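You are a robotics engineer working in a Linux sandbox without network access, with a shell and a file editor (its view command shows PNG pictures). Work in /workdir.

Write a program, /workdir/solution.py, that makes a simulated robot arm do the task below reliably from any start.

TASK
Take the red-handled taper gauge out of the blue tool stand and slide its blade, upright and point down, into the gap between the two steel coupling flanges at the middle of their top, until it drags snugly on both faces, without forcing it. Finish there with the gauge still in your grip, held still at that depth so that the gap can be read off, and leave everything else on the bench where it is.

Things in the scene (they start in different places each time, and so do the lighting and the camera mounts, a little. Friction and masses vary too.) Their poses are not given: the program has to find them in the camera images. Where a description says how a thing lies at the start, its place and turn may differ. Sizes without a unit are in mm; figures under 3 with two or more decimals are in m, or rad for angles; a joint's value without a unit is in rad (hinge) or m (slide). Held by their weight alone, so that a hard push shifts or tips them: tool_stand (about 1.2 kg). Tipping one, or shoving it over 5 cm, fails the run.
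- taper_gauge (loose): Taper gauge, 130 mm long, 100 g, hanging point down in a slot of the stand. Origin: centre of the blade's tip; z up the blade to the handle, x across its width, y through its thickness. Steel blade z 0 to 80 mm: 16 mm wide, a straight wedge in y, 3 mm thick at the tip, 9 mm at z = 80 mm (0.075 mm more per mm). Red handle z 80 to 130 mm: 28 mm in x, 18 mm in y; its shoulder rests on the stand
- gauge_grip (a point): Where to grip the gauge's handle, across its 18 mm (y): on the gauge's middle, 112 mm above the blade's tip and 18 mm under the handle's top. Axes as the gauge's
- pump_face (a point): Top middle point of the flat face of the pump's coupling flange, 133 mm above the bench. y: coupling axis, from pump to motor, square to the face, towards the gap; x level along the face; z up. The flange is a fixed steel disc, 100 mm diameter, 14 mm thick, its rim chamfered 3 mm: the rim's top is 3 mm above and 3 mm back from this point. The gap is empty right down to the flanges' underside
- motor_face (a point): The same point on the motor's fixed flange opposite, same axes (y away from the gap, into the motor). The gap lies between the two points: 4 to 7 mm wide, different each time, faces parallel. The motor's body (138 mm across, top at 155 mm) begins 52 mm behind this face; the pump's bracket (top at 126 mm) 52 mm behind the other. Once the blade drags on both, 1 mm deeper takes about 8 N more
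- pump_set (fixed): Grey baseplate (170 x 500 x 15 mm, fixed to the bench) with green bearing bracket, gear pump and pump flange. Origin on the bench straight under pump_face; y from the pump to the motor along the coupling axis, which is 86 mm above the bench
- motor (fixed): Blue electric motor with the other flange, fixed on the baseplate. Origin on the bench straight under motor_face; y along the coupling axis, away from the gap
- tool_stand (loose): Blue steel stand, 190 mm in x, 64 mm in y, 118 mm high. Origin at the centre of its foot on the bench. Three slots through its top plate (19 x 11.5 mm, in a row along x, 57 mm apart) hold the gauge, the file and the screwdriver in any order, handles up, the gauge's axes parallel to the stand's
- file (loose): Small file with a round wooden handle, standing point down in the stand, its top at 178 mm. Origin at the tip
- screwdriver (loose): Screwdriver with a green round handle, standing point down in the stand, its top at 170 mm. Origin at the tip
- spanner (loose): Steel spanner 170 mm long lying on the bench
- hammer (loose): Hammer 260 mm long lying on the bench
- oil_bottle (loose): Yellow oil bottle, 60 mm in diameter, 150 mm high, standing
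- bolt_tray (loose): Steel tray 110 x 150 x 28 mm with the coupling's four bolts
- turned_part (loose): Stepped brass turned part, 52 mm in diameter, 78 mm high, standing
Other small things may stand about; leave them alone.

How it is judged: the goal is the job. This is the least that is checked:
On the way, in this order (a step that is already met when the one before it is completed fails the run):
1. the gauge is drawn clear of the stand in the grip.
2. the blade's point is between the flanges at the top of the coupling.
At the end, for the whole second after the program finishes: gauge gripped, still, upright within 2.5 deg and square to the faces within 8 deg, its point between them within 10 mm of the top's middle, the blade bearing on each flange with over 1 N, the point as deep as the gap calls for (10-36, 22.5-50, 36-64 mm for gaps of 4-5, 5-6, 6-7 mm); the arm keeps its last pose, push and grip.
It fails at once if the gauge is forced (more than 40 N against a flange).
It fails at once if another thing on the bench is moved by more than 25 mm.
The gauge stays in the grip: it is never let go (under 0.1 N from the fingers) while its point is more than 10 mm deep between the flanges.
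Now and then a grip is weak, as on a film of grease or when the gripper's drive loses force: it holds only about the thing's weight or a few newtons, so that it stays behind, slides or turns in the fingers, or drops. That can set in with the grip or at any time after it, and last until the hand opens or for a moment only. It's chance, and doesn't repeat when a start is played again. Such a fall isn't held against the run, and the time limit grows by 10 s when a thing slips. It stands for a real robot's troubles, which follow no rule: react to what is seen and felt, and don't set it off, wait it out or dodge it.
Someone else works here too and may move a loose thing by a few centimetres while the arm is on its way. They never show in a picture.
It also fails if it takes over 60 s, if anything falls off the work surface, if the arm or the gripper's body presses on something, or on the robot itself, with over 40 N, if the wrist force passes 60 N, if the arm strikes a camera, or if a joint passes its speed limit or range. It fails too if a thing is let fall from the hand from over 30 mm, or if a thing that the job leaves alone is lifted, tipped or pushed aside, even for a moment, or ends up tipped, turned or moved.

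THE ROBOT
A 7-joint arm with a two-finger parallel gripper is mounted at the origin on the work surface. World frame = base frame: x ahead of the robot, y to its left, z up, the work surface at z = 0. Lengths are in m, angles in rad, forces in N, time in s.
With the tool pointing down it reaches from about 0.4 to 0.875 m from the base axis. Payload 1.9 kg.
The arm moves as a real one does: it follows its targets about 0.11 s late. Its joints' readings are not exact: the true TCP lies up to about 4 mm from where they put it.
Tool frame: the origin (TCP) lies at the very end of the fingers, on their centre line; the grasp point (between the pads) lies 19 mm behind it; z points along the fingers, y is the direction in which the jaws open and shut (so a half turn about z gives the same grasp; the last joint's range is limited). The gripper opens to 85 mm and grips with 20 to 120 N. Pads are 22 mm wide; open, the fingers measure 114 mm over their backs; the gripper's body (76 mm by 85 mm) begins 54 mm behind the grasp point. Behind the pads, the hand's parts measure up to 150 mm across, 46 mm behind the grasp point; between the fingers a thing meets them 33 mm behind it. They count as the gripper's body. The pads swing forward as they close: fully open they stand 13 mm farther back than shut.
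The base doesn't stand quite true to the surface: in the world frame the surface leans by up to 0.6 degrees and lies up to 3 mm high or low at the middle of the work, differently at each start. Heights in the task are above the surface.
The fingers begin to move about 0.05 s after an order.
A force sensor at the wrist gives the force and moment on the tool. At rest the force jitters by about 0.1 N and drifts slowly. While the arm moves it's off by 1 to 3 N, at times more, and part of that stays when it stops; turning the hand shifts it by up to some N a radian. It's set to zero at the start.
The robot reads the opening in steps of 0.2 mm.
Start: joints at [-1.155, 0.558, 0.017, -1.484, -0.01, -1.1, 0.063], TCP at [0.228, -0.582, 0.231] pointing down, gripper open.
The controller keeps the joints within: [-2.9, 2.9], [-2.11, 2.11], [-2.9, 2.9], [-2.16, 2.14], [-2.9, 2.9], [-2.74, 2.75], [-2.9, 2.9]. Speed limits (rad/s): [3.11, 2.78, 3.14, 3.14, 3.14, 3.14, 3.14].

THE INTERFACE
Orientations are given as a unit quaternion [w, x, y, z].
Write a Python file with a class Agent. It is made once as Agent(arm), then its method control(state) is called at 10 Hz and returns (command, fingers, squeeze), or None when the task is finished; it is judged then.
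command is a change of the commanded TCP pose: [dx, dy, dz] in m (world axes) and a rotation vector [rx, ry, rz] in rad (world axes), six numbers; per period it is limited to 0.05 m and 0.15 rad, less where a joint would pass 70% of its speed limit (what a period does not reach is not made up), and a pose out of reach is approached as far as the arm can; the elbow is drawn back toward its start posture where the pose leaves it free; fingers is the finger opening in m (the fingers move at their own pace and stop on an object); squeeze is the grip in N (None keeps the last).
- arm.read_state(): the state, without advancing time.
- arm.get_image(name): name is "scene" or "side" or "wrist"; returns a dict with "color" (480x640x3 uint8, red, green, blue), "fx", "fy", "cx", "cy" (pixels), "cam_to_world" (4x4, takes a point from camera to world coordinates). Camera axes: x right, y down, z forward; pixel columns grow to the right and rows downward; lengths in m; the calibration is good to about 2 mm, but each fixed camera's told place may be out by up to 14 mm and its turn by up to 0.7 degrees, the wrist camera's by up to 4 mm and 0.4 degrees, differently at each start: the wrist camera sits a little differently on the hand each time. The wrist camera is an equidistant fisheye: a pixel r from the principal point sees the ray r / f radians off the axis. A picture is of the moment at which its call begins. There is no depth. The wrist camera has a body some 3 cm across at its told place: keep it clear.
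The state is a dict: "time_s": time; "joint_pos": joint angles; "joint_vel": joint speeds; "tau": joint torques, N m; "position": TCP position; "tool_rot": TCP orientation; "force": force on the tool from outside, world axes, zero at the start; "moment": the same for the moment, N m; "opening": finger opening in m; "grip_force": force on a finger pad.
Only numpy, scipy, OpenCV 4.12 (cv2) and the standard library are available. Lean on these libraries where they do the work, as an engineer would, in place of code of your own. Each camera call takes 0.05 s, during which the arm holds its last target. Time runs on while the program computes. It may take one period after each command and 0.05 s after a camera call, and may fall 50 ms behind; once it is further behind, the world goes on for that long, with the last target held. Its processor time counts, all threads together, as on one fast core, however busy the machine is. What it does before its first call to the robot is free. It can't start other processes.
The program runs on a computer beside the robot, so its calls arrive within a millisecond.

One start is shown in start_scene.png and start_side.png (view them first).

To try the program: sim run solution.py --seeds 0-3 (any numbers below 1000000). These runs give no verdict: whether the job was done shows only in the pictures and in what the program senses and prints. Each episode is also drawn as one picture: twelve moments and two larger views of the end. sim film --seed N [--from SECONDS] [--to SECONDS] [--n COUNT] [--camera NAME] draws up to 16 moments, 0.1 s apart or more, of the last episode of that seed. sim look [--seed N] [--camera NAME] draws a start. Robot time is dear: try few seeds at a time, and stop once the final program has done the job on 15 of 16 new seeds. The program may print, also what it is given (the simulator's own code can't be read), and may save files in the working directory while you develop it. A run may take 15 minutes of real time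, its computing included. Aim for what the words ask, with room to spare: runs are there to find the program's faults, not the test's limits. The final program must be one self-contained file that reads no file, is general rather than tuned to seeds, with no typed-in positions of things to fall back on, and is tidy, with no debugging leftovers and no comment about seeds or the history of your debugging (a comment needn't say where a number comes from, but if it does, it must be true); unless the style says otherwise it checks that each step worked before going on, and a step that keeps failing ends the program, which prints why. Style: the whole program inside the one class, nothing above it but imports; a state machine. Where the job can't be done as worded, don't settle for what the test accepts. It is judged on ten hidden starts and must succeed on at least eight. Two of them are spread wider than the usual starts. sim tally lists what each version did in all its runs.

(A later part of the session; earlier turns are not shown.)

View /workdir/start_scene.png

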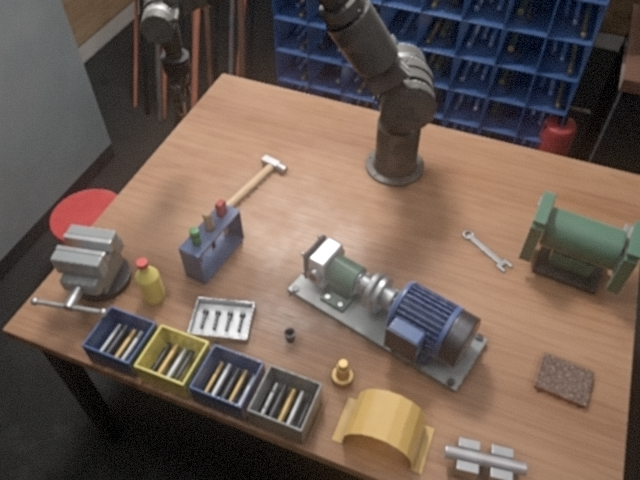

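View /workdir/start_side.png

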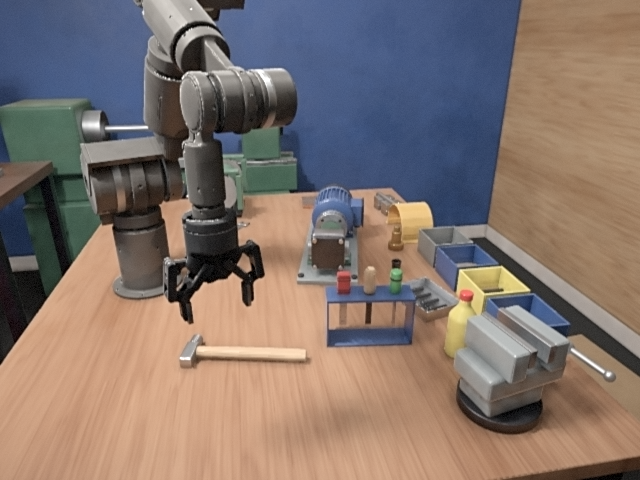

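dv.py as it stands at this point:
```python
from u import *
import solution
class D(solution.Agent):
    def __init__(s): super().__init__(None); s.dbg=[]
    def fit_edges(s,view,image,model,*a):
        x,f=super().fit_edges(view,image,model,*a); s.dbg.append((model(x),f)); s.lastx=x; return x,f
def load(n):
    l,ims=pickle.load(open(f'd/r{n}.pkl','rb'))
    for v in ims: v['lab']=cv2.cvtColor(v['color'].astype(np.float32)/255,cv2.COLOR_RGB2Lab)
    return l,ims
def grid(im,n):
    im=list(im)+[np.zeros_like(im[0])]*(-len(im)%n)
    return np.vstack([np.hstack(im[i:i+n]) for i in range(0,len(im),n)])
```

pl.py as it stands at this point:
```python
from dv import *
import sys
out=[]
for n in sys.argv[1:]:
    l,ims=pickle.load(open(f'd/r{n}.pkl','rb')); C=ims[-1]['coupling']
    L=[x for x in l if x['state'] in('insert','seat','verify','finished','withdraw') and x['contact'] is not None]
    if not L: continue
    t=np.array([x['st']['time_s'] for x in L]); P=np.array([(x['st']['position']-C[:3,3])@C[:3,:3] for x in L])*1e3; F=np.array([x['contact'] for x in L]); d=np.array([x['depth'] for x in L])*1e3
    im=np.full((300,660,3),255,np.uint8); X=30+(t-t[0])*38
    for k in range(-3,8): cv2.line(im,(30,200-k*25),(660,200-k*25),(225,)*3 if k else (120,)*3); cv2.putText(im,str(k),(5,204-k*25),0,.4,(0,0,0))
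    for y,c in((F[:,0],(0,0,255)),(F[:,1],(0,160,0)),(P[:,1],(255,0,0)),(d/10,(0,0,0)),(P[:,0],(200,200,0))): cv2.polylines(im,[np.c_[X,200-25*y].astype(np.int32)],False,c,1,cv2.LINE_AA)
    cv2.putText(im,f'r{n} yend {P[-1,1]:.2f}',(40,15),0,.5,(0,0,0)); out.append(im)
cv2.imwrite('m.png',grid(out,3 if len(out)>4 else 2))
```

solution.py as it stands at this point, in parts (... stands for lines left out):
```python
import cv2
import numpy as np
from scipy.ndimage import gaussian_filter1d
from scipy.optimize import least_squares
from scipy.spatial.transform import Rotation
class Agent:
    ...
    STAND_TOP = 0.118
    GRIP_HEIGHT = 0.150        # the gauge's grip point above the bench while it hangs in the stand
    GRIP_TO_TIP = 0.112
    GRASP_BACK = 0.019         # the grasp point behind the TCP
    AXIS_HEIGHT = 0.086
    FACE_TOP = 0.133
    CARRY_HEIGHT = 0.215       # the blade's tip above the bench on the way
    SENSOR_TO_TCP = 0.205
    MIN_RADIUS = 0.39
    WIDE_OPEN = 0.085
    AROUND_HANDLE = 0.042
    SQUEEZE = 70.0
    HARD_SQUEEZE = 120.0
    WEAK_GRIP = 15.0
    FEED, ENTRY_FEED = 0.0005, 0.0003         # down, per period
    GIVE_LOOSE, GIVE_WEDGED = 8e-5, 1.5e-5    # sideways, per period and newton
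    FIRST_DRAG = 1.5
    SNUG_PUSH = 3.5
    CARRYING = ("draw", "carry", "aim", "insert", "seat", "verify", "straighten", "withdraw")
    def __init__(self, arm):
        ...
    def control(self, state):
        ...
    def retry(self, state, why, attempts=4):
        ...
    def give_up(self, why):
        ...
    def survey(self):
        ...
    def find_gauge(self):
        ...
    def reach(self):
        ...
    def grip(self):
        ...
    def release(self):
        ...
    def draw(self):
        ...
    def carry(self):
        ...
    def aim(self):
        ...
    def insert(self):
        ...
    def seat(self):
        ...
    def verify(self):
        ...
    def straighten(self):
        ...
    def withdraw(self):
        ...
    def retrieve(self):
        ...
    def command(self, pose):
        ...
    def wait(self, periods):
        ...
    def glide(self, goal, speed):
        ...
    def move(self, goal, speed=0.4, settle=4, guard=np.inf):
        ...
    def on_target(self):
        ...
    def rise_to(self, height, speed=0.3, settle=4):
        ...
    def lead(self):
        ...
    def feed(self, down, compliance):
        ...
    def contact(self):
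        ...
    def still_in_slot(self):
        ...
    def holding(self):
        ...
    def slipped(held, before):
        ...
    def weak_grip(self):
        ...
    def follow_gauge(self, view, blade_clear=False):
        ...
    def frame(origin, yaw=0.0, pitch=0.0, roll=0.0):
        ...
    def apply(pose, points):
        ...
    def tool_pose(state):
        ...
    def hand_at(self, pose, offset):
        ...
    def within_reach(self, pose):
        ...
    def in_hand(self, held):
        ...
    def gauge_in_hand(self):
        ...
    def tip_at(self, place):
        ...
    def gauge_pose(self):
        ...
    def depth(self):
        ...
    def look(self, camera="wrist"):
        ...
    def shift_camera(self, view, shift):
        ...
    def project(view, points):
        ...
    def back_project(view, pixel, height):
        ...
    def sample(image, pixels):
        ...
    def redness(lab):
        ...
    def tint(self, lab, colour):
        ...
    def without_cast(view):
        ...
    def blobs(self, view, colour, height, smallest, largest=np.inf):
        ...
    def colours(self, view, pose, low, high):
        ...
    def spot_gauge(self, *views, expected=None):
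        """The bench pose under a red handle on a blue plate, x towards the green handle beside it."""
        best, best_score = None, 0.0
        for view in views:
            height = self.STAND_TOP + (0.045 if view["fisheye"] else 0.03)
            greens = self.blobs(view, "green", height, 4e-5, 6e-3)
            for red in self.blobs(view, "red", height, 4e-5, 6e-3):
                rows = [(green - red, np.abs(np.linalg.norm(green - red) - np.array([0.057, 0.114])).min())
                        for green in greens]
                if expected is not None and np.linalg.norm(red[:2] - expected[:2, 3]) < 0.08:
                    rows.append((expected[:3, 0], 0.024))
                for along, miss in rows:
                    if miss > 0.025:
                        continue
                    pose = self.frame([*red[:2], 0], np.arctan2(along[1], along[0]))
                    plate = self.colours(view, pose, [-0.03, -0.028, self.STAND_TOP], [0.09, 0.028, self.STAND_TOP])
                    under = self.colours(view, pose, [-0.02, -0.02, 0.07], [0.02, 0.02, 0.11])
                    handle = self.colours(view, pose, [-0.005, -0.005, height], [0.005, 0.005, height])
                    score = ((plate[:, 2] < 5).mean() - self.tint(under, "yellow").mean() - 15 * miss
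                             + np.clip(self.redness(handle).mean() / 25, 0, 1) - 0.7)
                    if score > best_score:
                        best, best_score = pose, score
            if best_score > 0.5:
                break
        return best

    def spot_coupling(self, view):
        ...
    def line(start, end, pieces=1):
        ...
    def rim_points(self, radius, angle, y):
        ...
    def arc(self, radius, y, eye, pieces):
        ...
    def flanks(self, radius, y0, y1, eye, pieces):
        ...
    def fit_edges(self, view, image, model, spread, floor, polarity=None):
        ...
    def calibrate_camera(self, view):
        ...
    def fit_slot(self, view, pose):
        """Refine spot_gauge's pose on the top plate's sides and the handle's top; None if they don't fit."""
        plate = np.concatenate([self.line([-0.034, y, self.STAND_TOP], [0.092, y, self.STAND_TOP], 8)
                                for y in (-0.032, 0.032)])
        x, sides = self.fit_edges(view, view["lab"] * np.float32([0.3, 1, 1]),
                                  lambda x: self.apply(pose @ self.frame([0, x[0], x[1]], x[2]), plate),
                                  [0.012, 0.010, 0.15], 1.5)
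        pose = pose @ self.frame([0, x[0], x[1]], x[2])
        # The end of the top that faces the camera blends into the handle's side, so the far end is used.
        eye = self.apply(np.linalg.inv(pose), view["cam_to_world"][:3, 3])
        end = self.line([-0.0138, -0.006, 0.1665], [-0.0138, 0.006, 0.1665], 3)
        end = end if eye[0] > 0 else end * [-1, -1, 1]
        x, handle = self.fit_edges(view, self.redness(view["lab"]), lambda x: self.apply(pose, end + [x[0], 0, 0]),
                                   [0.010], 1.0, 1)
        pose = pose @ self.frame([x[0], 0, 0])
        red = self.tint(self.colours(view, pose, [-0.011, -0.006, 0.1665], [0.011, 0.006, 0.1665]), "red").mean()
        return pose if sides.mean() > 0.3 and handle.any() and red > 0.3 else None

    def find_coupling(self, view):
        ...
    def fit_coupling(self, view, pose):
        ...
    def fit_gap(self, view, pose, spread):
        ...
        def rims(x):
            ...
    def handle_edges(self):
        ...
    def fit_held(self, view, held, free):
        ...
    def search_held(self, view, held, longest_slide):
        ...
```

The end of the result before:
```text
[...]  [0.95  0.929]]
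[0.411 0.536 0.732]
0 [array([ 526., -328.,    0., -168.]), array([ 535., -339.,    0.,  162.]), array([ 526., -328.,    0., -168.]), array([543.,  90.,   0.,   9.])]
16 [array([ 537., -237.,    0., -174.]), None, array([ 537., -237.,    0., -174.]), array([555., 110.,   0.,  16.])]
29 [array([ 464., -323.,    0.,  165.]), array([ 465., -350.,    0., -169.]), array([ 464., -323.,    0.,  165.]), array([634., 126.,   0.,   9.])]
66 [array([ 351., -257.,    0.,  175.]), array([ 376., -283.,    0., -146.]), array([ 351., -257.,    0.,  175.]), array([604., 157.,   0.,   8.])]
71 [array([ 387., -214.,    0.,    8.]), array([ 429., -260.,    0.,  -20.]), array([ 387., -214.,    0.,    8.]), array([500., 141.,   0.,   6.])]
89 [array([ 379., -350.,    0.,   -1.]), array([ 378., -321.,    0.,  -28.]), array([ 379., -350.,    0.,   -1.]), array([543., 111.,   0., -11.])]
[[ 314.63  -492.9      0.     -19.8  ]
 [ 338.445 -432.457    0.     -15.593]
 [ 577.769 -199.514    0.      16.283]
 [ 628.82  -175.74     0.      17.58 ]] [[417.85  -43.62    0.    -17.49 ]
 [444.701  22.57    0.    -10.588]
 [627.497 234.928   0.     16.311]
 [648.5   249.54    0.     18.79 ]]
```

```bash
cd /workdir; cat > t13.py <<'E'
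from dv import *
import glob
A=D(); rng=np.random.default_rng(1); cnt={}
def st(v):
    g=rng.choice([.55,1,1.45]); c=np.clip(v['color']*g*rng.uniform(.95,1.05,3)+rng.normal(0,3,v['color'].shape),0,255).astype(np.uint8)
    return prep(dict(v,color=c)),g
def rec(k,ok,*a):
    c=cnt.setdefault(k,[0,0]); c[1]+=1
    if not ok: c[0]+=1; print(k,*a)
for f in sorted(glob.glob('d/r*.pkl')):
    n=int(f[3:-4]); l,ims=load(n)
    v=[v for v in ims if v['state']=='find_gauge'][0]; q=A.fit_slot(v,A.spot_gauge(v,expected=v['slot']))
    for k in range(6):
        w,g=st(v); p=A.spot_gauge(w,expected=v['slot']); r=None if p is None else A.fit_slot(w,p); e=None if r is None else ps(np.linalg.inv(q)@r)
        rec('find',e is not None and np.abs(e[[0,1,3]]).max()<1.5,n,g,p is None,e)
    for v in [v for v in ims if v['state'] in('grip','reach')][:2]:
        q=A.fit_slot(v,v['slot'])
        for k in range(4):
            w,g=st(v); r=A.fit_slot(w,v['slot']); e=None if r is None else ps(np.linalg.inv(q)@r)
            rec('reach',e is not None and np.abs(e[[0,1,3]]).max()<1.5,n,g,e)
    A.sensed=dict(opening=.017,time_s=0,grip_force=60)
    for v in [v for v in ims if v['state'] in('draw','carry','aim','verify')][1:]:
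        if n in(15,16,21,22,8): continue
        for k in range(2):
            w,g=st(v); A.held=A.as_gripped=v['held']; A.squeeze=70; A.follow_gauge(w,v['state']=='carry'); e=(A.held-v['held'])*[1e3,1e3,1e3,57.3]
            rec('held',A.squeeze==70 and abs(e[3])<1.2 and abs(e[1])<1.2,n,g,v['state'],e)
print(cnt)
E
python3 t13.py | grep -v "slipped in"
```

```text
find 10 1.45 False [  -0.09    0.06   -0.44 -179.96]
held 13 1.45 carry [ 0.     2.231 -0.139 -0.201]
held 13 0.55 carry [ 0.     2.053  0.085 -0.028]
held 20 1.0 carry [ 0.     1.314 -0.019 -0.1  ]
held 20 1.0 carry [0.    1.265 0.486 0.403]
held 23 0.55 carry [0.    0.461 0.38  1.295]
find 6 1.45 False [ -0.08  -0.03  -0.14 179.92]
find 6 1.45 False [  0.05  -0.01  -0.08 179.94]
find 7 0.55 False [   0.33    0.09   -0.68 -179.75]
find 7 1.45 False [   0.23   -0.01   -0.62 -179.9 ]
find 8 1.0 False [-5.02 -5.75  5.09 89.98]
held 9 1.0 carry [-0.229  0.8    1.038  0.506]
{'find': [6, 114], 'reach': [0, 144], 'held': [6, 156]}
```

```bash
cd /workdir; python3 - <<'E'
s=open('solution.py').read()
def rep(a,b):
    global s
    assert a in s, a
    s=s.replace(a,b)
rep("sides.mean() > 0.3 and","sides.mean() > 0.45 and")
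rep('''                    rows.append((expected[:3, 0], 0.024))
''','''                    rows = [row for row in rows if abs(row[0] @ expected[:3, 0]) > 0.6 * np.linalg.norm(row[0])]
                    rows.append((expected[:3, 0], 0.024))
''')
open('solution.py','w').write(s)
E
python3 t13.py | grep -E "find"; cat solution.py devtail.py > dev.py;  cat solution.py devtail.py inj.py | sed "s/XXX/tilt/" > dev_tilt.py; sim run dev_tilt.py --seeds 41 | grep -v drawn;  sim run dev.py --seeds 16-21 | grep -v drawn
```

```text
find 10 1.45 False [  -0.09    0.06   -0.44 -179.96]
find 6 1.45 False [ -0.08  -0.03  -0.14 179.92]
find 6 1.45 False [  0.05  -0.01  -0.08 179.94]
find 7 0.55 False [   0.33    0.09   -0.68 -179.75]
find 7 1.45 False [   0.23   -0.01   -0.62 -179.9 ]
{'find': [5, 114], 'reach': [0, 144], 'held': [6, 156]}
seed 41: stopped at 60.00 s: out of time (60.0 s)
  peaks (forces smoothed over 0.04 s; joint_speed as a share of its limit): {'wrist_N': 8.97, 'joint_speed': 0.18}
  printed:
      [0.0] survey  [] gf 0
      [0.5] find_gauge  [100] gf 0
      [2.4] reach  [100, 100] gf 0
      [4.7] grip  [100, 100, 81, 66] gf 0
    5.4 s: no firm grip on the handle; going to release
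      [5.4] release  [] gf 2
      [6.1] grip  [81, 66] gf 0
      [6.8] draw [-1.7  0.   0.2 -0.2] [94, 94] gf 69
       truth [-2.7  0.1 15.2] 6.7
    11.5 s: the gauge slipped in the fingers
      [11.5] carry [-1.7  0.  13.   6.5] [35, 82] gf 117
      [14.9] aim [-3.   0.4 15.6  6.7] [82, 96, 85, 67, 95, 67, 100, 100, 92, 67, 90, 73] gf 117
        gap 5.8  corr 0.5
      [16.8] insert [-3.   0.4 15.7  7. ] [100, 58] gf 117
      [31.2] seat [-3.   0.4 15.7  7. ] [] gf 118
      [32.7] verify [-3.   0.4 15.7  7.1] [100, 100, 100] gf 118
    34.0 s: the gauge leans; going to straighten
      [34.0] straighten [-3.   0.4 15.6  7. ] [100] gf 118
      [35.8] insert [-3.   0.4 15.6  7. ] [100] gf 118
      [37.5] seat [-3.   0.4 15.6  7. ] [] gf 118
      [37.9] verify [-3.   0.4 15.6  7. ] [100] gf 118
    41.9 s: the blade bears on one face only; going to withdraw
      [41.9] withdraw [-3.   0.4 15.6  7. ] [] gf 118
      [43.7] carry [-3.   0.4 15.6  7. ] [] gf 118
      [45.6] aim [-3.   0.5 15.6  6.8] [100, 100, 100, 67, 97, 73, 100, 100, 92, 73, 90, 75] gf 118
        gap 5.7  corr 0.9
      [47.5] insert [-3.   0.5 15.7  7.1] [100, 64] gf 118
    /workdir/d/r24.pkl cam [-3.5 -0.5  2.1] C [575.  98.   1.] min grip 117.3
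1 run
seed 16: ran (25.7 s)
  peaks (forces smoothed over 0.04 s; joint_speed as a share of its limit): {'wrist_N': 11.61, 'joint_speed': 0.19}
  printed:
      [0.0] survey  [] gf 0
      [0.5] find_gauge  [100] gf 0
      [3.0] reach  [100, 100] gf 0
      [6.0] grip  [87, 100, 62, 100] gf 0
      [6.7] draw [ 2.5  0.  -0.9 -0.8] [100, 100] gf 69
      [9.1] carry [ 2.5  0.  -0.7  0. ] [94, 88, 76] gf 68
      [11.8] aim [ 2.5  0.6 -1.  -0.6] [76, 85, 32, 42, 90, 69, 76, 85, 87, 69, 85, 73] gf 68
        gap 2.9  corr 1.1
      [13.8] insert [ 2.5  0.6 -0.7 -0.4] [94, 64] gf 68
      [21.1] seat [ 2.5  0.6 -0.7 -0.4] [] gf 68
      [22.0] verify [ 2.5  0.6 -0.8 -0.5] [100, 100] gf 69
    Seated 18.4 mm deep, push 3.1 N, side force -0.3 N
      [23.4] finished [ 2.5  0.6 -0.7 -0.3] [88] gf 69
    /workdir/d/r25.pkl cam [0.9 0.1 1.3] C [544. 118.   1.] min grip 68.2
seed 17: ran (27.4 s)
  peaks (forces smoothed over 0.04 s; joint_speed as a share of its limit): {'wrist_N': 11.57, 'joint_speed': 0.19}
  printed:
      [0.0] survey  [] gf 0
      [0.5] find_gauge  [100] gf 0
      [2.8] reach  [100, 100] gf 0
      [5.2] grip  [62, 100, 62, 100] gf 0
      [5.9] draw [1.4 0.  1.  0.1] [100, 100] gf 69
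      [8.2] carry [1.4 0.  1.2 0.1] [100, 100, 94] gf 68
      [10.9] aim [ 1.4  0.3  1.1 -0.1] [94, 100, 67, 64, 87, 67, 100, 100, 82, 73, 87, 73] gf 68
        gap 4.4  corr 1.1
      [12.8] insert [ 1.4  0.3  1.2 -0.2] [100, 62] gf 68
      [22.8] seat [ 1.4  0.3  1.2 -0.2] [] gf 68
      [23.7] verify [1.4 0.3 1.2 0.2] [100, 100] gf 69
    Seated 31.4 mm deep, push 4.8 N, side force -0.4 N
      [25.1] finished [1.4 0.3 1.2 0.1] [100] gf 69
    /workdir/d/r26.pkl cam [-3.8  0.2  1.6] C [636.  71.   2.] min grip 68.1
seed 18: ran (26.5 s)
  peaks (forces smoothed over 0.04 s; joint_speed as a share of its limit): {'wrist_N': 16.49, 'joint_speed': 0.2}
  printed:
      [0.0] survey  [] gf 0
      [0.5] find_gauge  [100] gf 0
      [2.5] reach  [100, 100] gf 0
      [5.5] grip  [100, 100, 81, 100] gf 0
      [6.2] draw [ 1.5  0.  -0.3  0.1] [100, 100] gf 69
      [8.6] carry [ 1.5  0.  -0.3  0.1] [100, 100, 100] gf 68
      [12.6] aim [ 1.5  0.6 -0.3  0.3] [88, 88, 75, 67, 92, 66, 94, 96, 90, 82, 90, 82] gf 68
        gap 3.0  corr 0.8
      [14.4] insert [ 1.5  0.6 -0.1  0.3] [100, 66] gf 68
      [21.9] seat [ 1.5  0.6 -0.1  0.3] [] gf 69
      [22.8] verify [ 1.5  0.6 -0.2  0.4] [94, 94] gf 69
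    Seated 18.6 mm deep, push 1.8 N, side force -0.2 N
      [24.1] finished [ 1.5  0.6 -0.2  0.5] [88] gf 69
    /workdir/d/r27.pkl cam [ 1.  -1.1  1.9] C [621. 236.   3.] min grip 68.2
seed 19: ran (25.7 s)
  peaks (forces smoothed over 0.04 s; joint_speed as a share of its limit): {'wrist_N': 10.11, 'joint_speed': 0.18}
  printed:
      [0.0] survey  [] gf 0
      [0.5] find_gauge  [100] gf 0
      [2.5] reach  [100, 100] gf 0
      [5.0] grip  [81, 100, 62, 66] gf 0
      [5.8] draw [ 1.2  0.  -0.5  0.3] [94, 94] gf 69
      [8.2] carry [ 1.2  0.  -0.4  0.2] [94, 100, 94] gf 18
      [11.2] aim [ 1.2  0.7 -0.7  0.5] [82, 88, 90, 60, 92, 57, 88, 92, 95, 73, 97, 75] gf 18
        gap 3.2  corr 1.5
      [13.2] insert [ 1.2  0.7 -0.6  0.5] [100, 55] gf 18
      [19.9] seat [ 1.2  0.7 -0.6  0.5] [] gf 18
      [22.0] verify [ 1.2  0.7 -2.5  0.6] [88, 88, 94, 100] gf 18
    Seated 15.6 mm deep, push 0.0 N, side force -1.0 N
      [23.4] finished [ 1.2  0.7 -2.5  0.7] [94] gf 17
    /workdir/d/r28.pkl cam [-0.2  1.5 -0.8] C [502.  -9.  -2.] min grip 17.5
seed 20: ran (25.8 s)
  peaks (forces smoothed over 0.04 s; joint_speed as a share of its limit): {'wrist_N': 7.14, 'joint_speed': 0.18}
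  printed:
      [0.0] survey  [] gf 0
      [0.5] find_gauge  [100] gf 0
      [2.6] reach  [100, 100] gf 0
      [5.0] grip  [75, 100, 62, 66] gf 0
      [5.8] draw [ 2.2  0.  -0.5  0.1] [100, 100] gf 68
      [8.2] carry [2.2 0.  0.1 0.8] [100, 100, 82] gf 68
      [11.9] aim [ 2.2  0.6 -0.5  0.1] [94, 92, 97, 83, 92, 83, 88, 88, 92, 83, 90, 85] gf 68
        gap 2.8  corr 0.9
      [13.8] insert [ 2.2  0.6 -0.2  0.1] [100, 64] gf 68
      [21.1] seat [ 2.2  0.6 -0.2  0.1] [] gf 68
      [22.1] verify [ 2.2  0.6 -0.2  0.2] [100, 100] gf 69
    Seated 18.8 mm deep, push 2.7 N, side force -0.4 N
      [23.4] finished [ 2.2  0.6 -0.2  0.2] [100] gf 68
    /workdir/d/r29.pkl cam [-1.3 -0.8  1. ] C [497. 117.  -1.] min grip 68.1
seed 21: ran (35.05 s)
  peaks (forces smoothed over 0.04 s; joint_speed as a share of its limit): {'wrist_N': 15.81, 'joint_speed': 0.17}
  printed:
      [0.0] survey  [] gf 0
      [0.5] find_gauge  [100] gf 0
      [2.6] reach  [100, 100] gf 0
      [5.5] grip  [81, 100, 62, 100] gf 0
      [6.3] draw [-0.6  0.   2.4  0. ] [94, 94] gf 69
      [8.7] carry [-0.6  0.   2.7  0.2] [94, 100, 94] gf 68
      [12.4] aim [-0.6  0.3  2.5 -0.2] [94, 96, 95, 66, 100, 62, 100, 100, 100, 73, 100, 73] gf 68
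        gap 6.0  corr 0.7
      [14.3] insert [-0.6  0.3  2.6  0.2] [100, 50] gf 68
      [29.4] seat [-0.6  0.3  2.6  0.2] [] gf 68
      [30.9] verify [-0.6  0.3  2.6  0.2] [100, 100, 100] gf 69
    Seated 57.7 mm deep, push 3.7 N, side force -1.2 N
      [32.7] finished [-0.6  0.3  2.7  0.2] [100] gf 69
    /workdir/d/r30.pkl cam [-2.4 -0.7  0.1] C [464. 146.   1.] min grip 68.2
6 run
```

```bash
cd /workdir; sed -i 's/(t-t\[0\])\*38/(t-t[0])*min(60,620\/(t[-1]-t[0]))/' pl.py; python3 pl.py 24 25 26 27 28 30; python3 - <<'E'
from dv import *
l,ims=load(28)
for x in l:
    st=x['st']
    if 5.2<st['time_s']<8.4 or 19.4<st['time_s']: print(x['state'],round(st['time_s'],2),round(st['opening']*1e3,1),round(st['grip_force'],1),None if x['contact'] is None else np.round(x['contact'],1),round(st['position'][2]*1e3,2),round(x['target'][2,3]*1e3,2),None if x['held'] is None else round(x['held'][2]*1e3,1))
l,ims=load(24); C=ims[-1]['coupling']
for x in l:
    st=x['st']
    if 33.8<st['time_s']<42: print(x['state'],round(st['time_s'],2),np.round(x['contact'],1),((st['position']-C[:3,3])@C[:3,:3]*1e3).round(2),((x['target'][:3,3]-C[:3,3])@C[:3,:3]*1e3).round(2),(st['force']@C[:3,:3]).round(1))
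E
```

View /workdir/m.png

```text
grip 5.3 21.2 0.0 None 129.79 130.0 None
grip 5.4 17.2 68.6 None 129.76 130.0 None
grip 5.5 17.2 68.4 None 129.78 130.0 None
grip 5.6 17.2 68.4 None 129.76 130.0 None
grip 5.7 17.2 69.0 None 129.74 130.0 None
draw 5.8 17.2 69.0 None 129.74 132.3 -0.5
draw 5.95 17.2 68.7 None 129.77 137.37 -0.5
draw 6.05 17.2 68.2 None 129.97 142.44 -0.5
draw 6.15 17.2 68.2 None 132.17 144.74 -0.5
draw 6.25 17.2 68.2 None 138.07 144.74 -0.5
draw 6.35 17.2 68.2 None 143.4 148.08 -0.5
draw 6.5 17.2 68.2 None 145.58 156.41 -0.5
draw 6.6 17.2 68.2 None 148.46 167.24 -0.5
draw 6.7 17.2 68.2 None 156.46 178.08 -0.5
draw 6.8 17.2 68.2 None 167.98 186.41 -0.5
draw 6.9 17.2 68.2 None 179.44 189.74 -0.5
draw 7.0 17.2 68.2 None 187.81 189.74 -0.5
draw 7.1 17.2 68.2 None 191.2 193.75 -0.4
draw 7.25 17.2 68.2 None 191.74 204.51 -0.4
draw 7.35 17.2 68.2 None 194.43 220.08 -0.4
draw 7.45 17.2 68.2 None 204.43 238.53 -0.4
draw 7.55 17.2 68.2 None 220.89 257.95 -0.4
draw 7.65 17.2 68.2 None 239.97 276.41 -0.4
draw 7.75 17.2 68.2 None 259.56 291.98 -0.4
draw 7.85 17.2 68.2 None 278.06 302.73 -0.4
draw 7.95 17.2 68.2 None 293.61 306.74 -0.4
draw 8.05 17.8 20.8 None 304.06 306.74 -0.4
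carry 8.15 17.8 18.0 None 307.94 306.75 -0.4
carry 8.3 17.8 17.9 None 308.25 306.77 -0.4
insert 19.45 17.8 17.9 [ 0.5 -0.1] 209.98 208.05 -0.6
insert 19.55 17.8 18.0 [ 0.6 -0. ] 209.5 207.55 -0.6
insert 19.65 17.8 18.0 [1.2 0. ] 209.02 207.05 -0.6
insert 19.75 17.8 18.1 [2.  0.1] 208.55 207.05 -0.6
insert 19.85 17.8 18.2 [2.4 0.1] 208.15 207.05 -0.6
seat 19.95 17.8 18.3 [2.9 0.1] 208.05 207.05 -0.6
seat 20.05 17.8 18.2 [2.7 0.1] 208.05 207.05 -0.6
seat 20.15 17.8 17.9 [2.2 0.1] 208.05 207.05 -0.6
seat 20.25 17.8 17.9 [1.8 0. ] 208.06 207.05 -0.6
seat 20.35 17.8 17.9 [1.7 0. ] 208.06 206.46 -0.5
seat 20.5 17.8 17.8 [ 1.4 -0. ] 208.06 206.46 -0.5
seat 20.6 17.8 17.9 [3.  0.2] 207.7 206.46 -0.5
seat 20.7 17.8 17.9 [2.8 0.3] 207.45 206.46 -0.5
seat 20.8 17.8 17.8 [2.4 0.3] 207.44 206.46 -0.5
seat 20.9 17.8 17.8 [2.1 0.4] 207.44 206.05 -1.0
seat 21.05 17.8 18.1 [2.6 0.6] 207.03 206.05 -1.0
seat 21.15 17.8 18.0 [1.7 0.7] 206.89 206.05 -1.0
seat 21.25 17.8 17.9 [ 1.4 -0.5] 206.86 206.05 -1.0
seat 21.35 17.8 17.9 [ 1.2 -0.1] 206.86 206.05 -1.0
seat 21.45 17.8 17.8 [ 1.1 -0.1] 206.86 205.21 -1.5
seat 21.6 17.8 18.0 [ 2.5 -0. ] 206.62 205.21 -1.5
seat 21.7 17.8 17.9 [2.6 0.1] 206.06 205.21 -1.5
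seat 21.8 17.8 17.9 [2.3 0.1] 205.87 205.21 -1.5
seat 21.9 17.8 17.9 [2.5 0.2] 205.87 205.21 -1.5
verify 22.0 17.8 17.9 [2.5 0. ] 205.87 205.21 -2.5
verify 22.15 17.8 17.6 [ 1.1 -2.2] 205.87 205.21 -2.5
verify 22.25 17.8 17.5 [-0.6 -0.3] 205.9 205.21 -2.5
verify 22.35 17.8 17.5 [ 0.1 -1. ] 205.91 205.21 -2.5
verify 22.45 17.8 17.5 [-0. -1.] 205.91 205.21 -2.5
verify 22.55 17.8 17.5 [ 0. -1.] 205.91 205.21 -2.5
verify 22.65 17.8 17.5 [ 0.2 -1. ] 205.91 205.21 -2.5
verify 22.75 17.8 17.5 [-0.1 -1. ] 205.91 205.21 -2.5
verify 22.85 17.8 17.5 [ 0.1 -1. ] 205.91 205.21 -2.5
verify 22.95 17.8 17.5 [ 0.1 -1. ] 205.91 205.21 -2.5
verify 23.05 17.8 17.5 [ 0.1 -1. ] 205.91 205.21 -2.5
verify 23.15 17.8 17.5 [ 0.1 -1. ] 205.91 205.21 -2.5
verify 23.25 17.8 17.5 [ 0.1 -1. ] 205.91 205.21 -2.5
finished 23.35 17.8 17.5 [ 0. -1.] 205.91 205.21 -2.5
finished 23.5 17.8 17.5 [ 0.2 -1. ] 205.91 205.21 -2.5
finished 23.6 17.8 17.5 [ 0.2 -1. ] 205.91 205.21 -2.5
finished 23.7 17.8 17.5 [ 0.1 -1. ] 205.91 205.21 -2.5
finished 23.8 17.8 17.5 [ 0.1 -1. ] 205.91 205.21 -2.5
finished 23.9 17.8 17.5 [-0.2 -0.5] 205.91 205.21 -2.5
finished 24.0 17.8 17.4 [0.2 1.6] 205.96 205.21 -2.5
finished 24.1 17.8 17.4 [0.1 1.5] 205.96 205.21 -2.5
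finished 24.2 17.8 17.4 [0.2 1.5] 205.96 205.21 -2.5
finished 24.3 17.8 17.4 [0.2 1.5] 205.96 205.21 -2.5
finished 24.4 17.8 17.7 [ 1.2 -0.2] 205.93 205.21 -2.5
verify 33.85 [5.7 0.8] [  3.09   1.48 188.1 ] [  3.11   1.94 187.63] [1.1 0.2 5.1]
verify 33.95 [5.7 0.8] [  3.09   1.47 188.1 ] [  3.11   1.94 187.63] [1.  0.4 5.1]
straighten 34.05 [5.7 0.8] [  3.09   1.48 188.1 ] [  3.11   1.94 188.15] [1.2 0.6 5.1]
straighten 34.2 [5.8 0.8] [  3.09   1.47 188.1 ] [  3.11   1.94 189.45] [0.9 0.7 5.2]
straighten 34.3 [5.5 0.8] [  3.09   1.48 188.1 ] [  3.11   1.94 191.13] [0.9 0.4 4.9]
straighten 34.4 [5.5 0.8] [  3.09   1.47 188.1 ] [  3.11   1.94 192.82] [1.2 0.4 4.9]
straighten 34.5 [4.5 0.8] [  2.99   1.47 188.11] [  3.11   1.94 194.11] [2.2 0.5 3.9]
straighten 34.6 [-0.4  1.3] [  1.71   1.44 188.26] [  3.11   1.94 194.63] [ 4.3  0.6 -1. ]
straighten 34.7 [-1.   2.1] [ -0.43   1.34 189.7 ] [  3.11   1.94 194.63] [ 0.4  1.7 -1.6]
straighten 34.8 [-0.7  1.8] [ -0.98   1.3  191.54] [  3.11   1.94 194.63] [-1.4  1.  -1.4]
straighten 34.9 [-0.6  0.5] [  0.75   1.31 193.55] [  2.67   1.94 194.66] [-0.5  0.1 -1.2]
straighten 35.05 [-0.9  0. ] [  1.9    1.35 194.77] [  1.58   1.94 194.74] [ 0.2 -0.4 -1.5]
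straighten 35.15 [-0.6 -0.1] [  2.87   1.4  196.23] [  0.17   1.94 194.85] [-0.  -0.6 -1.2]
straighten 35.25 [0.  2.4] [  5.77   1.12 198.02] [ -1.25   1.94 194.95] [ 0.6  1.4 -0.6]
straighten 35.35 [-0.6  3.6] [  3.06   1.08 197.67] [ -2.33   1.94 195.03] [-0.1  3.2 -1.2]
straighten 35.45 [0.6 4.9] [  0.57   1.01 197.52] [ -2.77   1.94 195.06] [ 0.3  4.8 -0.1]
straighten 35.55 [-0.  3.] [ -1.43   1.07 197.38] [ -2.77   1.94 195.06] [-0.1  2.8 -0.7]
straighten 35.65 [0.5 2.5] [ -2.32   1.07 197.1 ] [ -2.77   1.94 195.06] [ 0.5  2.1 -0.1]
insert 35.75 [0.5 2. ] [ -2.56   1.11 196.74] [ -2.77   2.1  194.56] [ 0.   1.5 -0.2]
insert 35.85 [0.1 1.7] [ -2.57   1.13 196.63] [ -2.77   2.24 194.06] [-0.1  1.2 -0.6]
insert 35.95 [0.5 1.6] [ -2.57   1.13 196.43] [ -2.77   2.37 193.56] [-0.2  1.1 -0.2]
insert 36.05 [0.1 0.8] [ -2.56   1.22 196.23] [ -2.77   2.34 193.06] [-0.2  0.3 -0.6]
insert 36.15 [-0.4 -0. ] [ -2.52   1.43 196.06] [ -2.77   2.34 192.56] [-0.1 -0.6 -1.1]
insert 36.25 [-0. -0.] [ -2.44   1.56 195.9 ] [ -2.77   2.34 192.06] [-0.1 -0.6 -0.6]
insert 36.35 [-0.2 -0. ] [ -2.39   1.63 195.33] [ -2.77   2.34 191.56] [-0.2 -0.4 -0.8]
insert 36.45 [-0.  -0.1] [ -2.55   1.63 194.04] [ -2.77   2.34 191.06] [-0.1 -0.9 -0.7]
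insert 36.55 [ 0.3 -1.3] [ -2.71   1.71 192.91] [ -2.77   2.24 190.56] [-0.  -1.9 -0.4]
insert 36.65 [ 0.2 -1.3] [ -2.76   1.68 192.16] [ -2.77   2.14 190.06] [-0.2 -2.1 -0.4]
insert 36.75 [ 0.3 -1.4] [ -2.76   1.65 191.59] [ -2.77   2.04 189.56] [ 0.1 -2.1 -0.4]
insert 36.85 [ 0.1 -1.3] [ -2.76   1.63 191.06] [ -2.77   2.03 189.06] [ 0.1 -2.1 -0.6]
insert 36.95 [ 0.6 -1.2] [ -2.74   1.61 190.54] [ -2.77   2.05 188.56] [-0.3 -1.6 -0. ]
insert 37.05 [ 0.8 -1. ] [ -2.73   1.59 190.05] [ -2.77   2.08 188.06] [-0.2 -1.3  0.1]
insert 37.15 [ 1.6 -0.7] [ -2.71   1.57 189.56] [ -2.77   2.12 187.56] [-0.  -1.   0.9]
insert 37.25 [ 2.2 -0.4] [ -2.69   1.55 189.09] [ -2.77   2.19 187.56] [-0.  -1.1  1.6]
insert 37.35 [ 3.2 -2.1] [ -2.69   1.63 188.73] [ -2.77   2.02 187.56] [ 0.1 -2.7  2.6]
seat 37.45 [ 3.6 -2.5] [ -2.69   1.66 188.64] [ -2.77   2.12 187.56] [-0.  -3.1  3. ]
seat 37.55 [ 3.6 -2.4] [ -2.69   1.65 188.64] [ -2.77   2.22 187.56] [-0.1 -2.8  3. ]
seat 37.65 [ 3.7 -2.4] [ -2.69   1.65 188.64] [ -2.77   2.27 187.56] [-0.1 -2.8  3.1]
seat 37.75 [ 3.6 -2.4] [ -2.68   1.66 188.64] [ -2.77   2.28 187.56] [-0.1 -2.9  2.9]
verify 37.85 [ 3.7 -2.4] [ -2.68   1.66 188.64] [ -2.77   2.28 187.56] [-0.2 -3.1  3. ]
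verify 38.0 [ 3.6 -2.4] [ -2.68   1.66 188.64] [ -2.77   2.28 187.56] [-0.3 -2.9  3. ]
verify 38.1 [ 3.4 -2.4] [ -2.68   1.65 188.64] [ -2.77   2.27 187.56] [-0.4 -2.8  2.8]
verify 38.2 [ 3.5 -2.8] [ -2.69   1.67 188.64] [ -2.77   2.27 187.56] [ 0.  -3.2  2.9]
verify 38.3 [ 2.2 -2.4] [ -2.73   1.76 188.65] [ -2.77   2.37 187.56] [ 0.7 -3.1  1.6]
verify 38.4 [ 3.7 -3.3] [ -2.8    1.79 188.37] [ -2.77   2.36 187.56] [ 0.5 -4.   3.1]
verify 38.5 [ 4.2 -3.4] [ -2.82   1.8  188.28] [ -2.77   2.37 187.56] [ 0.8 -4.2  3.6]
verify 38.6 [ 3.9 -3.4] [ -2.82   1.8  188.28] [ -2.77   2.37 187.56] [ 1.  -4.2  3.3]
verify 38.7 [ 4.7 -5.7] [ -2.84   1.91 188.27] [ -2.77   2.38 187.56] [ 1.1 -6.3  4.1]
verify 38.8 [ 4.1 -5.6] [ -2.85   1.91 188.26] [ -2.77   2.38 187.56] [ 0.8 -6.3  3.5]
verify 38.9 [ 4.5 -5.6] [ -2.85   1.91 188.26] [ -2.77   2.38 187.56] [ 1.1 -6.1  3.9]
verify 39.0 [ 4.4 -5.6] [ -2.85   1.91 188.27] [ -2.77   2.38 187.56] [ 1.  -6.2  3.8]
verify 39.1 [ 4.4 -5.6] [ -2.84   1.91 188.26] [ -2.77   2.38 187.56] [ 1.  -6.3  3.8]
verify 39.2 [ 4.2 -5.6] [ -2.84   1.91 188.27] [ -2.77   2.38 187.56] [ 1.  -6.3  3.6]
verify 39.3 [ 4.4 -5.6] [ -2.85   1.91 188.26] [ -2.77   2.38 187.56] [ 1.  -6.1  3.8]
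verify 39.4 [ 4.5 -5.6] [ -2.84   1.91 188.27] [ -2.77   2.38 187.56] [ 1.1 -6.2  3.9]
verify 39.5 [ 4.2 -5.6] [ -2.84   1.91 188.27] [ -2.77   2.38 187.56] [ 1.  -6.3  3.6]
verify 39.6 [ 4.2 -5.6] [ -2.85   1.91 188.26] [ -2.77   2.38 187.56] [ 0.9 -6.4  3.6]
verify 39.7 [ 4.4 -5.6] [ -2.85   1.91 188.26] [ -2.77   2.38 187.56] [ 1.1 -6.2  3.7]
verify 39.8 [ 4.1 -5.6] [ -2.85   1.91 188.26] [ -2.77   2.39 187.56] [ 1.1 -6.2  3.5]
verify 39.9 [ 4.3 -5.6] [ -2.85   1.91 188.26] [ -2.77   2.38 187.56] [ 0.8 -6.1  3.7]
verify 40.0 [ 4.4 -5.6] [ -2.85   1.91 188.26] [ -2.77   2.38 187.56] [ 1.2 -6.3  3.7]
verify 40.1 [ 4.2 -5.5] [ -2.85   1.91 188.26] [ -2.77   2.39 187.56] [ 0.8 -6.1  3.6]
verify 40.2 [ 4.5 -4.1] [ -2.85   1.81 188.26] [ -2.77   2.35 187.56] [ 0.9 -4.5  3.9]
verify 40.3 [ 4.6 -4. ] [ -2.85   1.8  188.26] [ -2.77   2.35 187.56] [ 0.9 -4.6  4. ]
verify 40.4 [ 4.3 -4. ] [ -2.85   1.8  188.26] [ -2.77   2.35 187.56] [ 0.9 -4.3  3.7]
verify 40.5 [ 4.3 -4. ] [ -2.85   1.8  188.26] [ -2.77   2.35 187.56] [ 0.8 -4.7  3.7]
verify 40.6 [ 4.2 -4. ] [ -2.85   1.8  188.26] [ -2.77   2.35 187.56] [ 0.6 -4.4  3.6]
verify 40.7 [ 4.2 -4. ] [ -2.85   1.8  188.26] [ -2.77   2.35 187.56] [ 0.9 -4.6  3.5]
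verify 40.8 [ 4.3 -4. ] [ -2.85   1.8  188.26] [ -2.77   2.35 187.56] [ 0.9 -4.5  3.7]
verify 40.9 [ 4.2 -6. ] [ -2.85   1.9  188.26] [ -2.77   2.35 187.56] [ 0.7 -6.8  3.5]
verify 41.0 [ 3.8 -7.4] [ -2.85   2.02 188.26] [ -2.77   2.41 187.56] [ 1.  -8.2  3.2]
verify 41.1 [ 3.7 -7.4] [ -2.85   2.02 188.26] [ -2.77   2.41 187.56] [ 1.2 -8.1  3.1]
verify 41.2 [ 4.1 -7.4] [ -2.86   2.02 188.26] [ -2.77   2.41 187.56] [ 0.9 -8.2  3.4]
verify 41.3 [ 3.7 -7.4] [ -2.85   2.02 188.26] [ -2.77   2.41 187.56] [ 1.  -8.1  3.1]
verify 41.4 [ 3.8 -7.4] [ -2.85   2.02 188.26] [ -2.77   2.41 187.56] [ 0.8 -8.1  3.2]
verify 41.5 [ 3.8 -7.4] [ -2.85   2.02 188.26] [ -2.77   2.41 187.56] [ 1.  -8.2  3.1]
verify 41.6 [ 3.6 -7.4] [ -2.85   2.02 188.26] [ -2.77   2.41 187.56] [ 0.9 -8.2  3. ]
verify 41.7 [ 3.7 -7.4] [ -2.85   2.02 188.26] [ -2.77   2.41 187.56] [ 0.9 -8.2  3. ]
verify 41.8 [ 4.2 -7.4] [ -2.85   2.02 188.26] [ -2.77   2.41 187.56] [ 0.8 -8.   3.6]
withdraw 41.9 [ 3.8 -7.4] [ -2.85   2.02 188.26] [ -2.77   2.41 188.46] [ 0.9 -8.   3.1]
```

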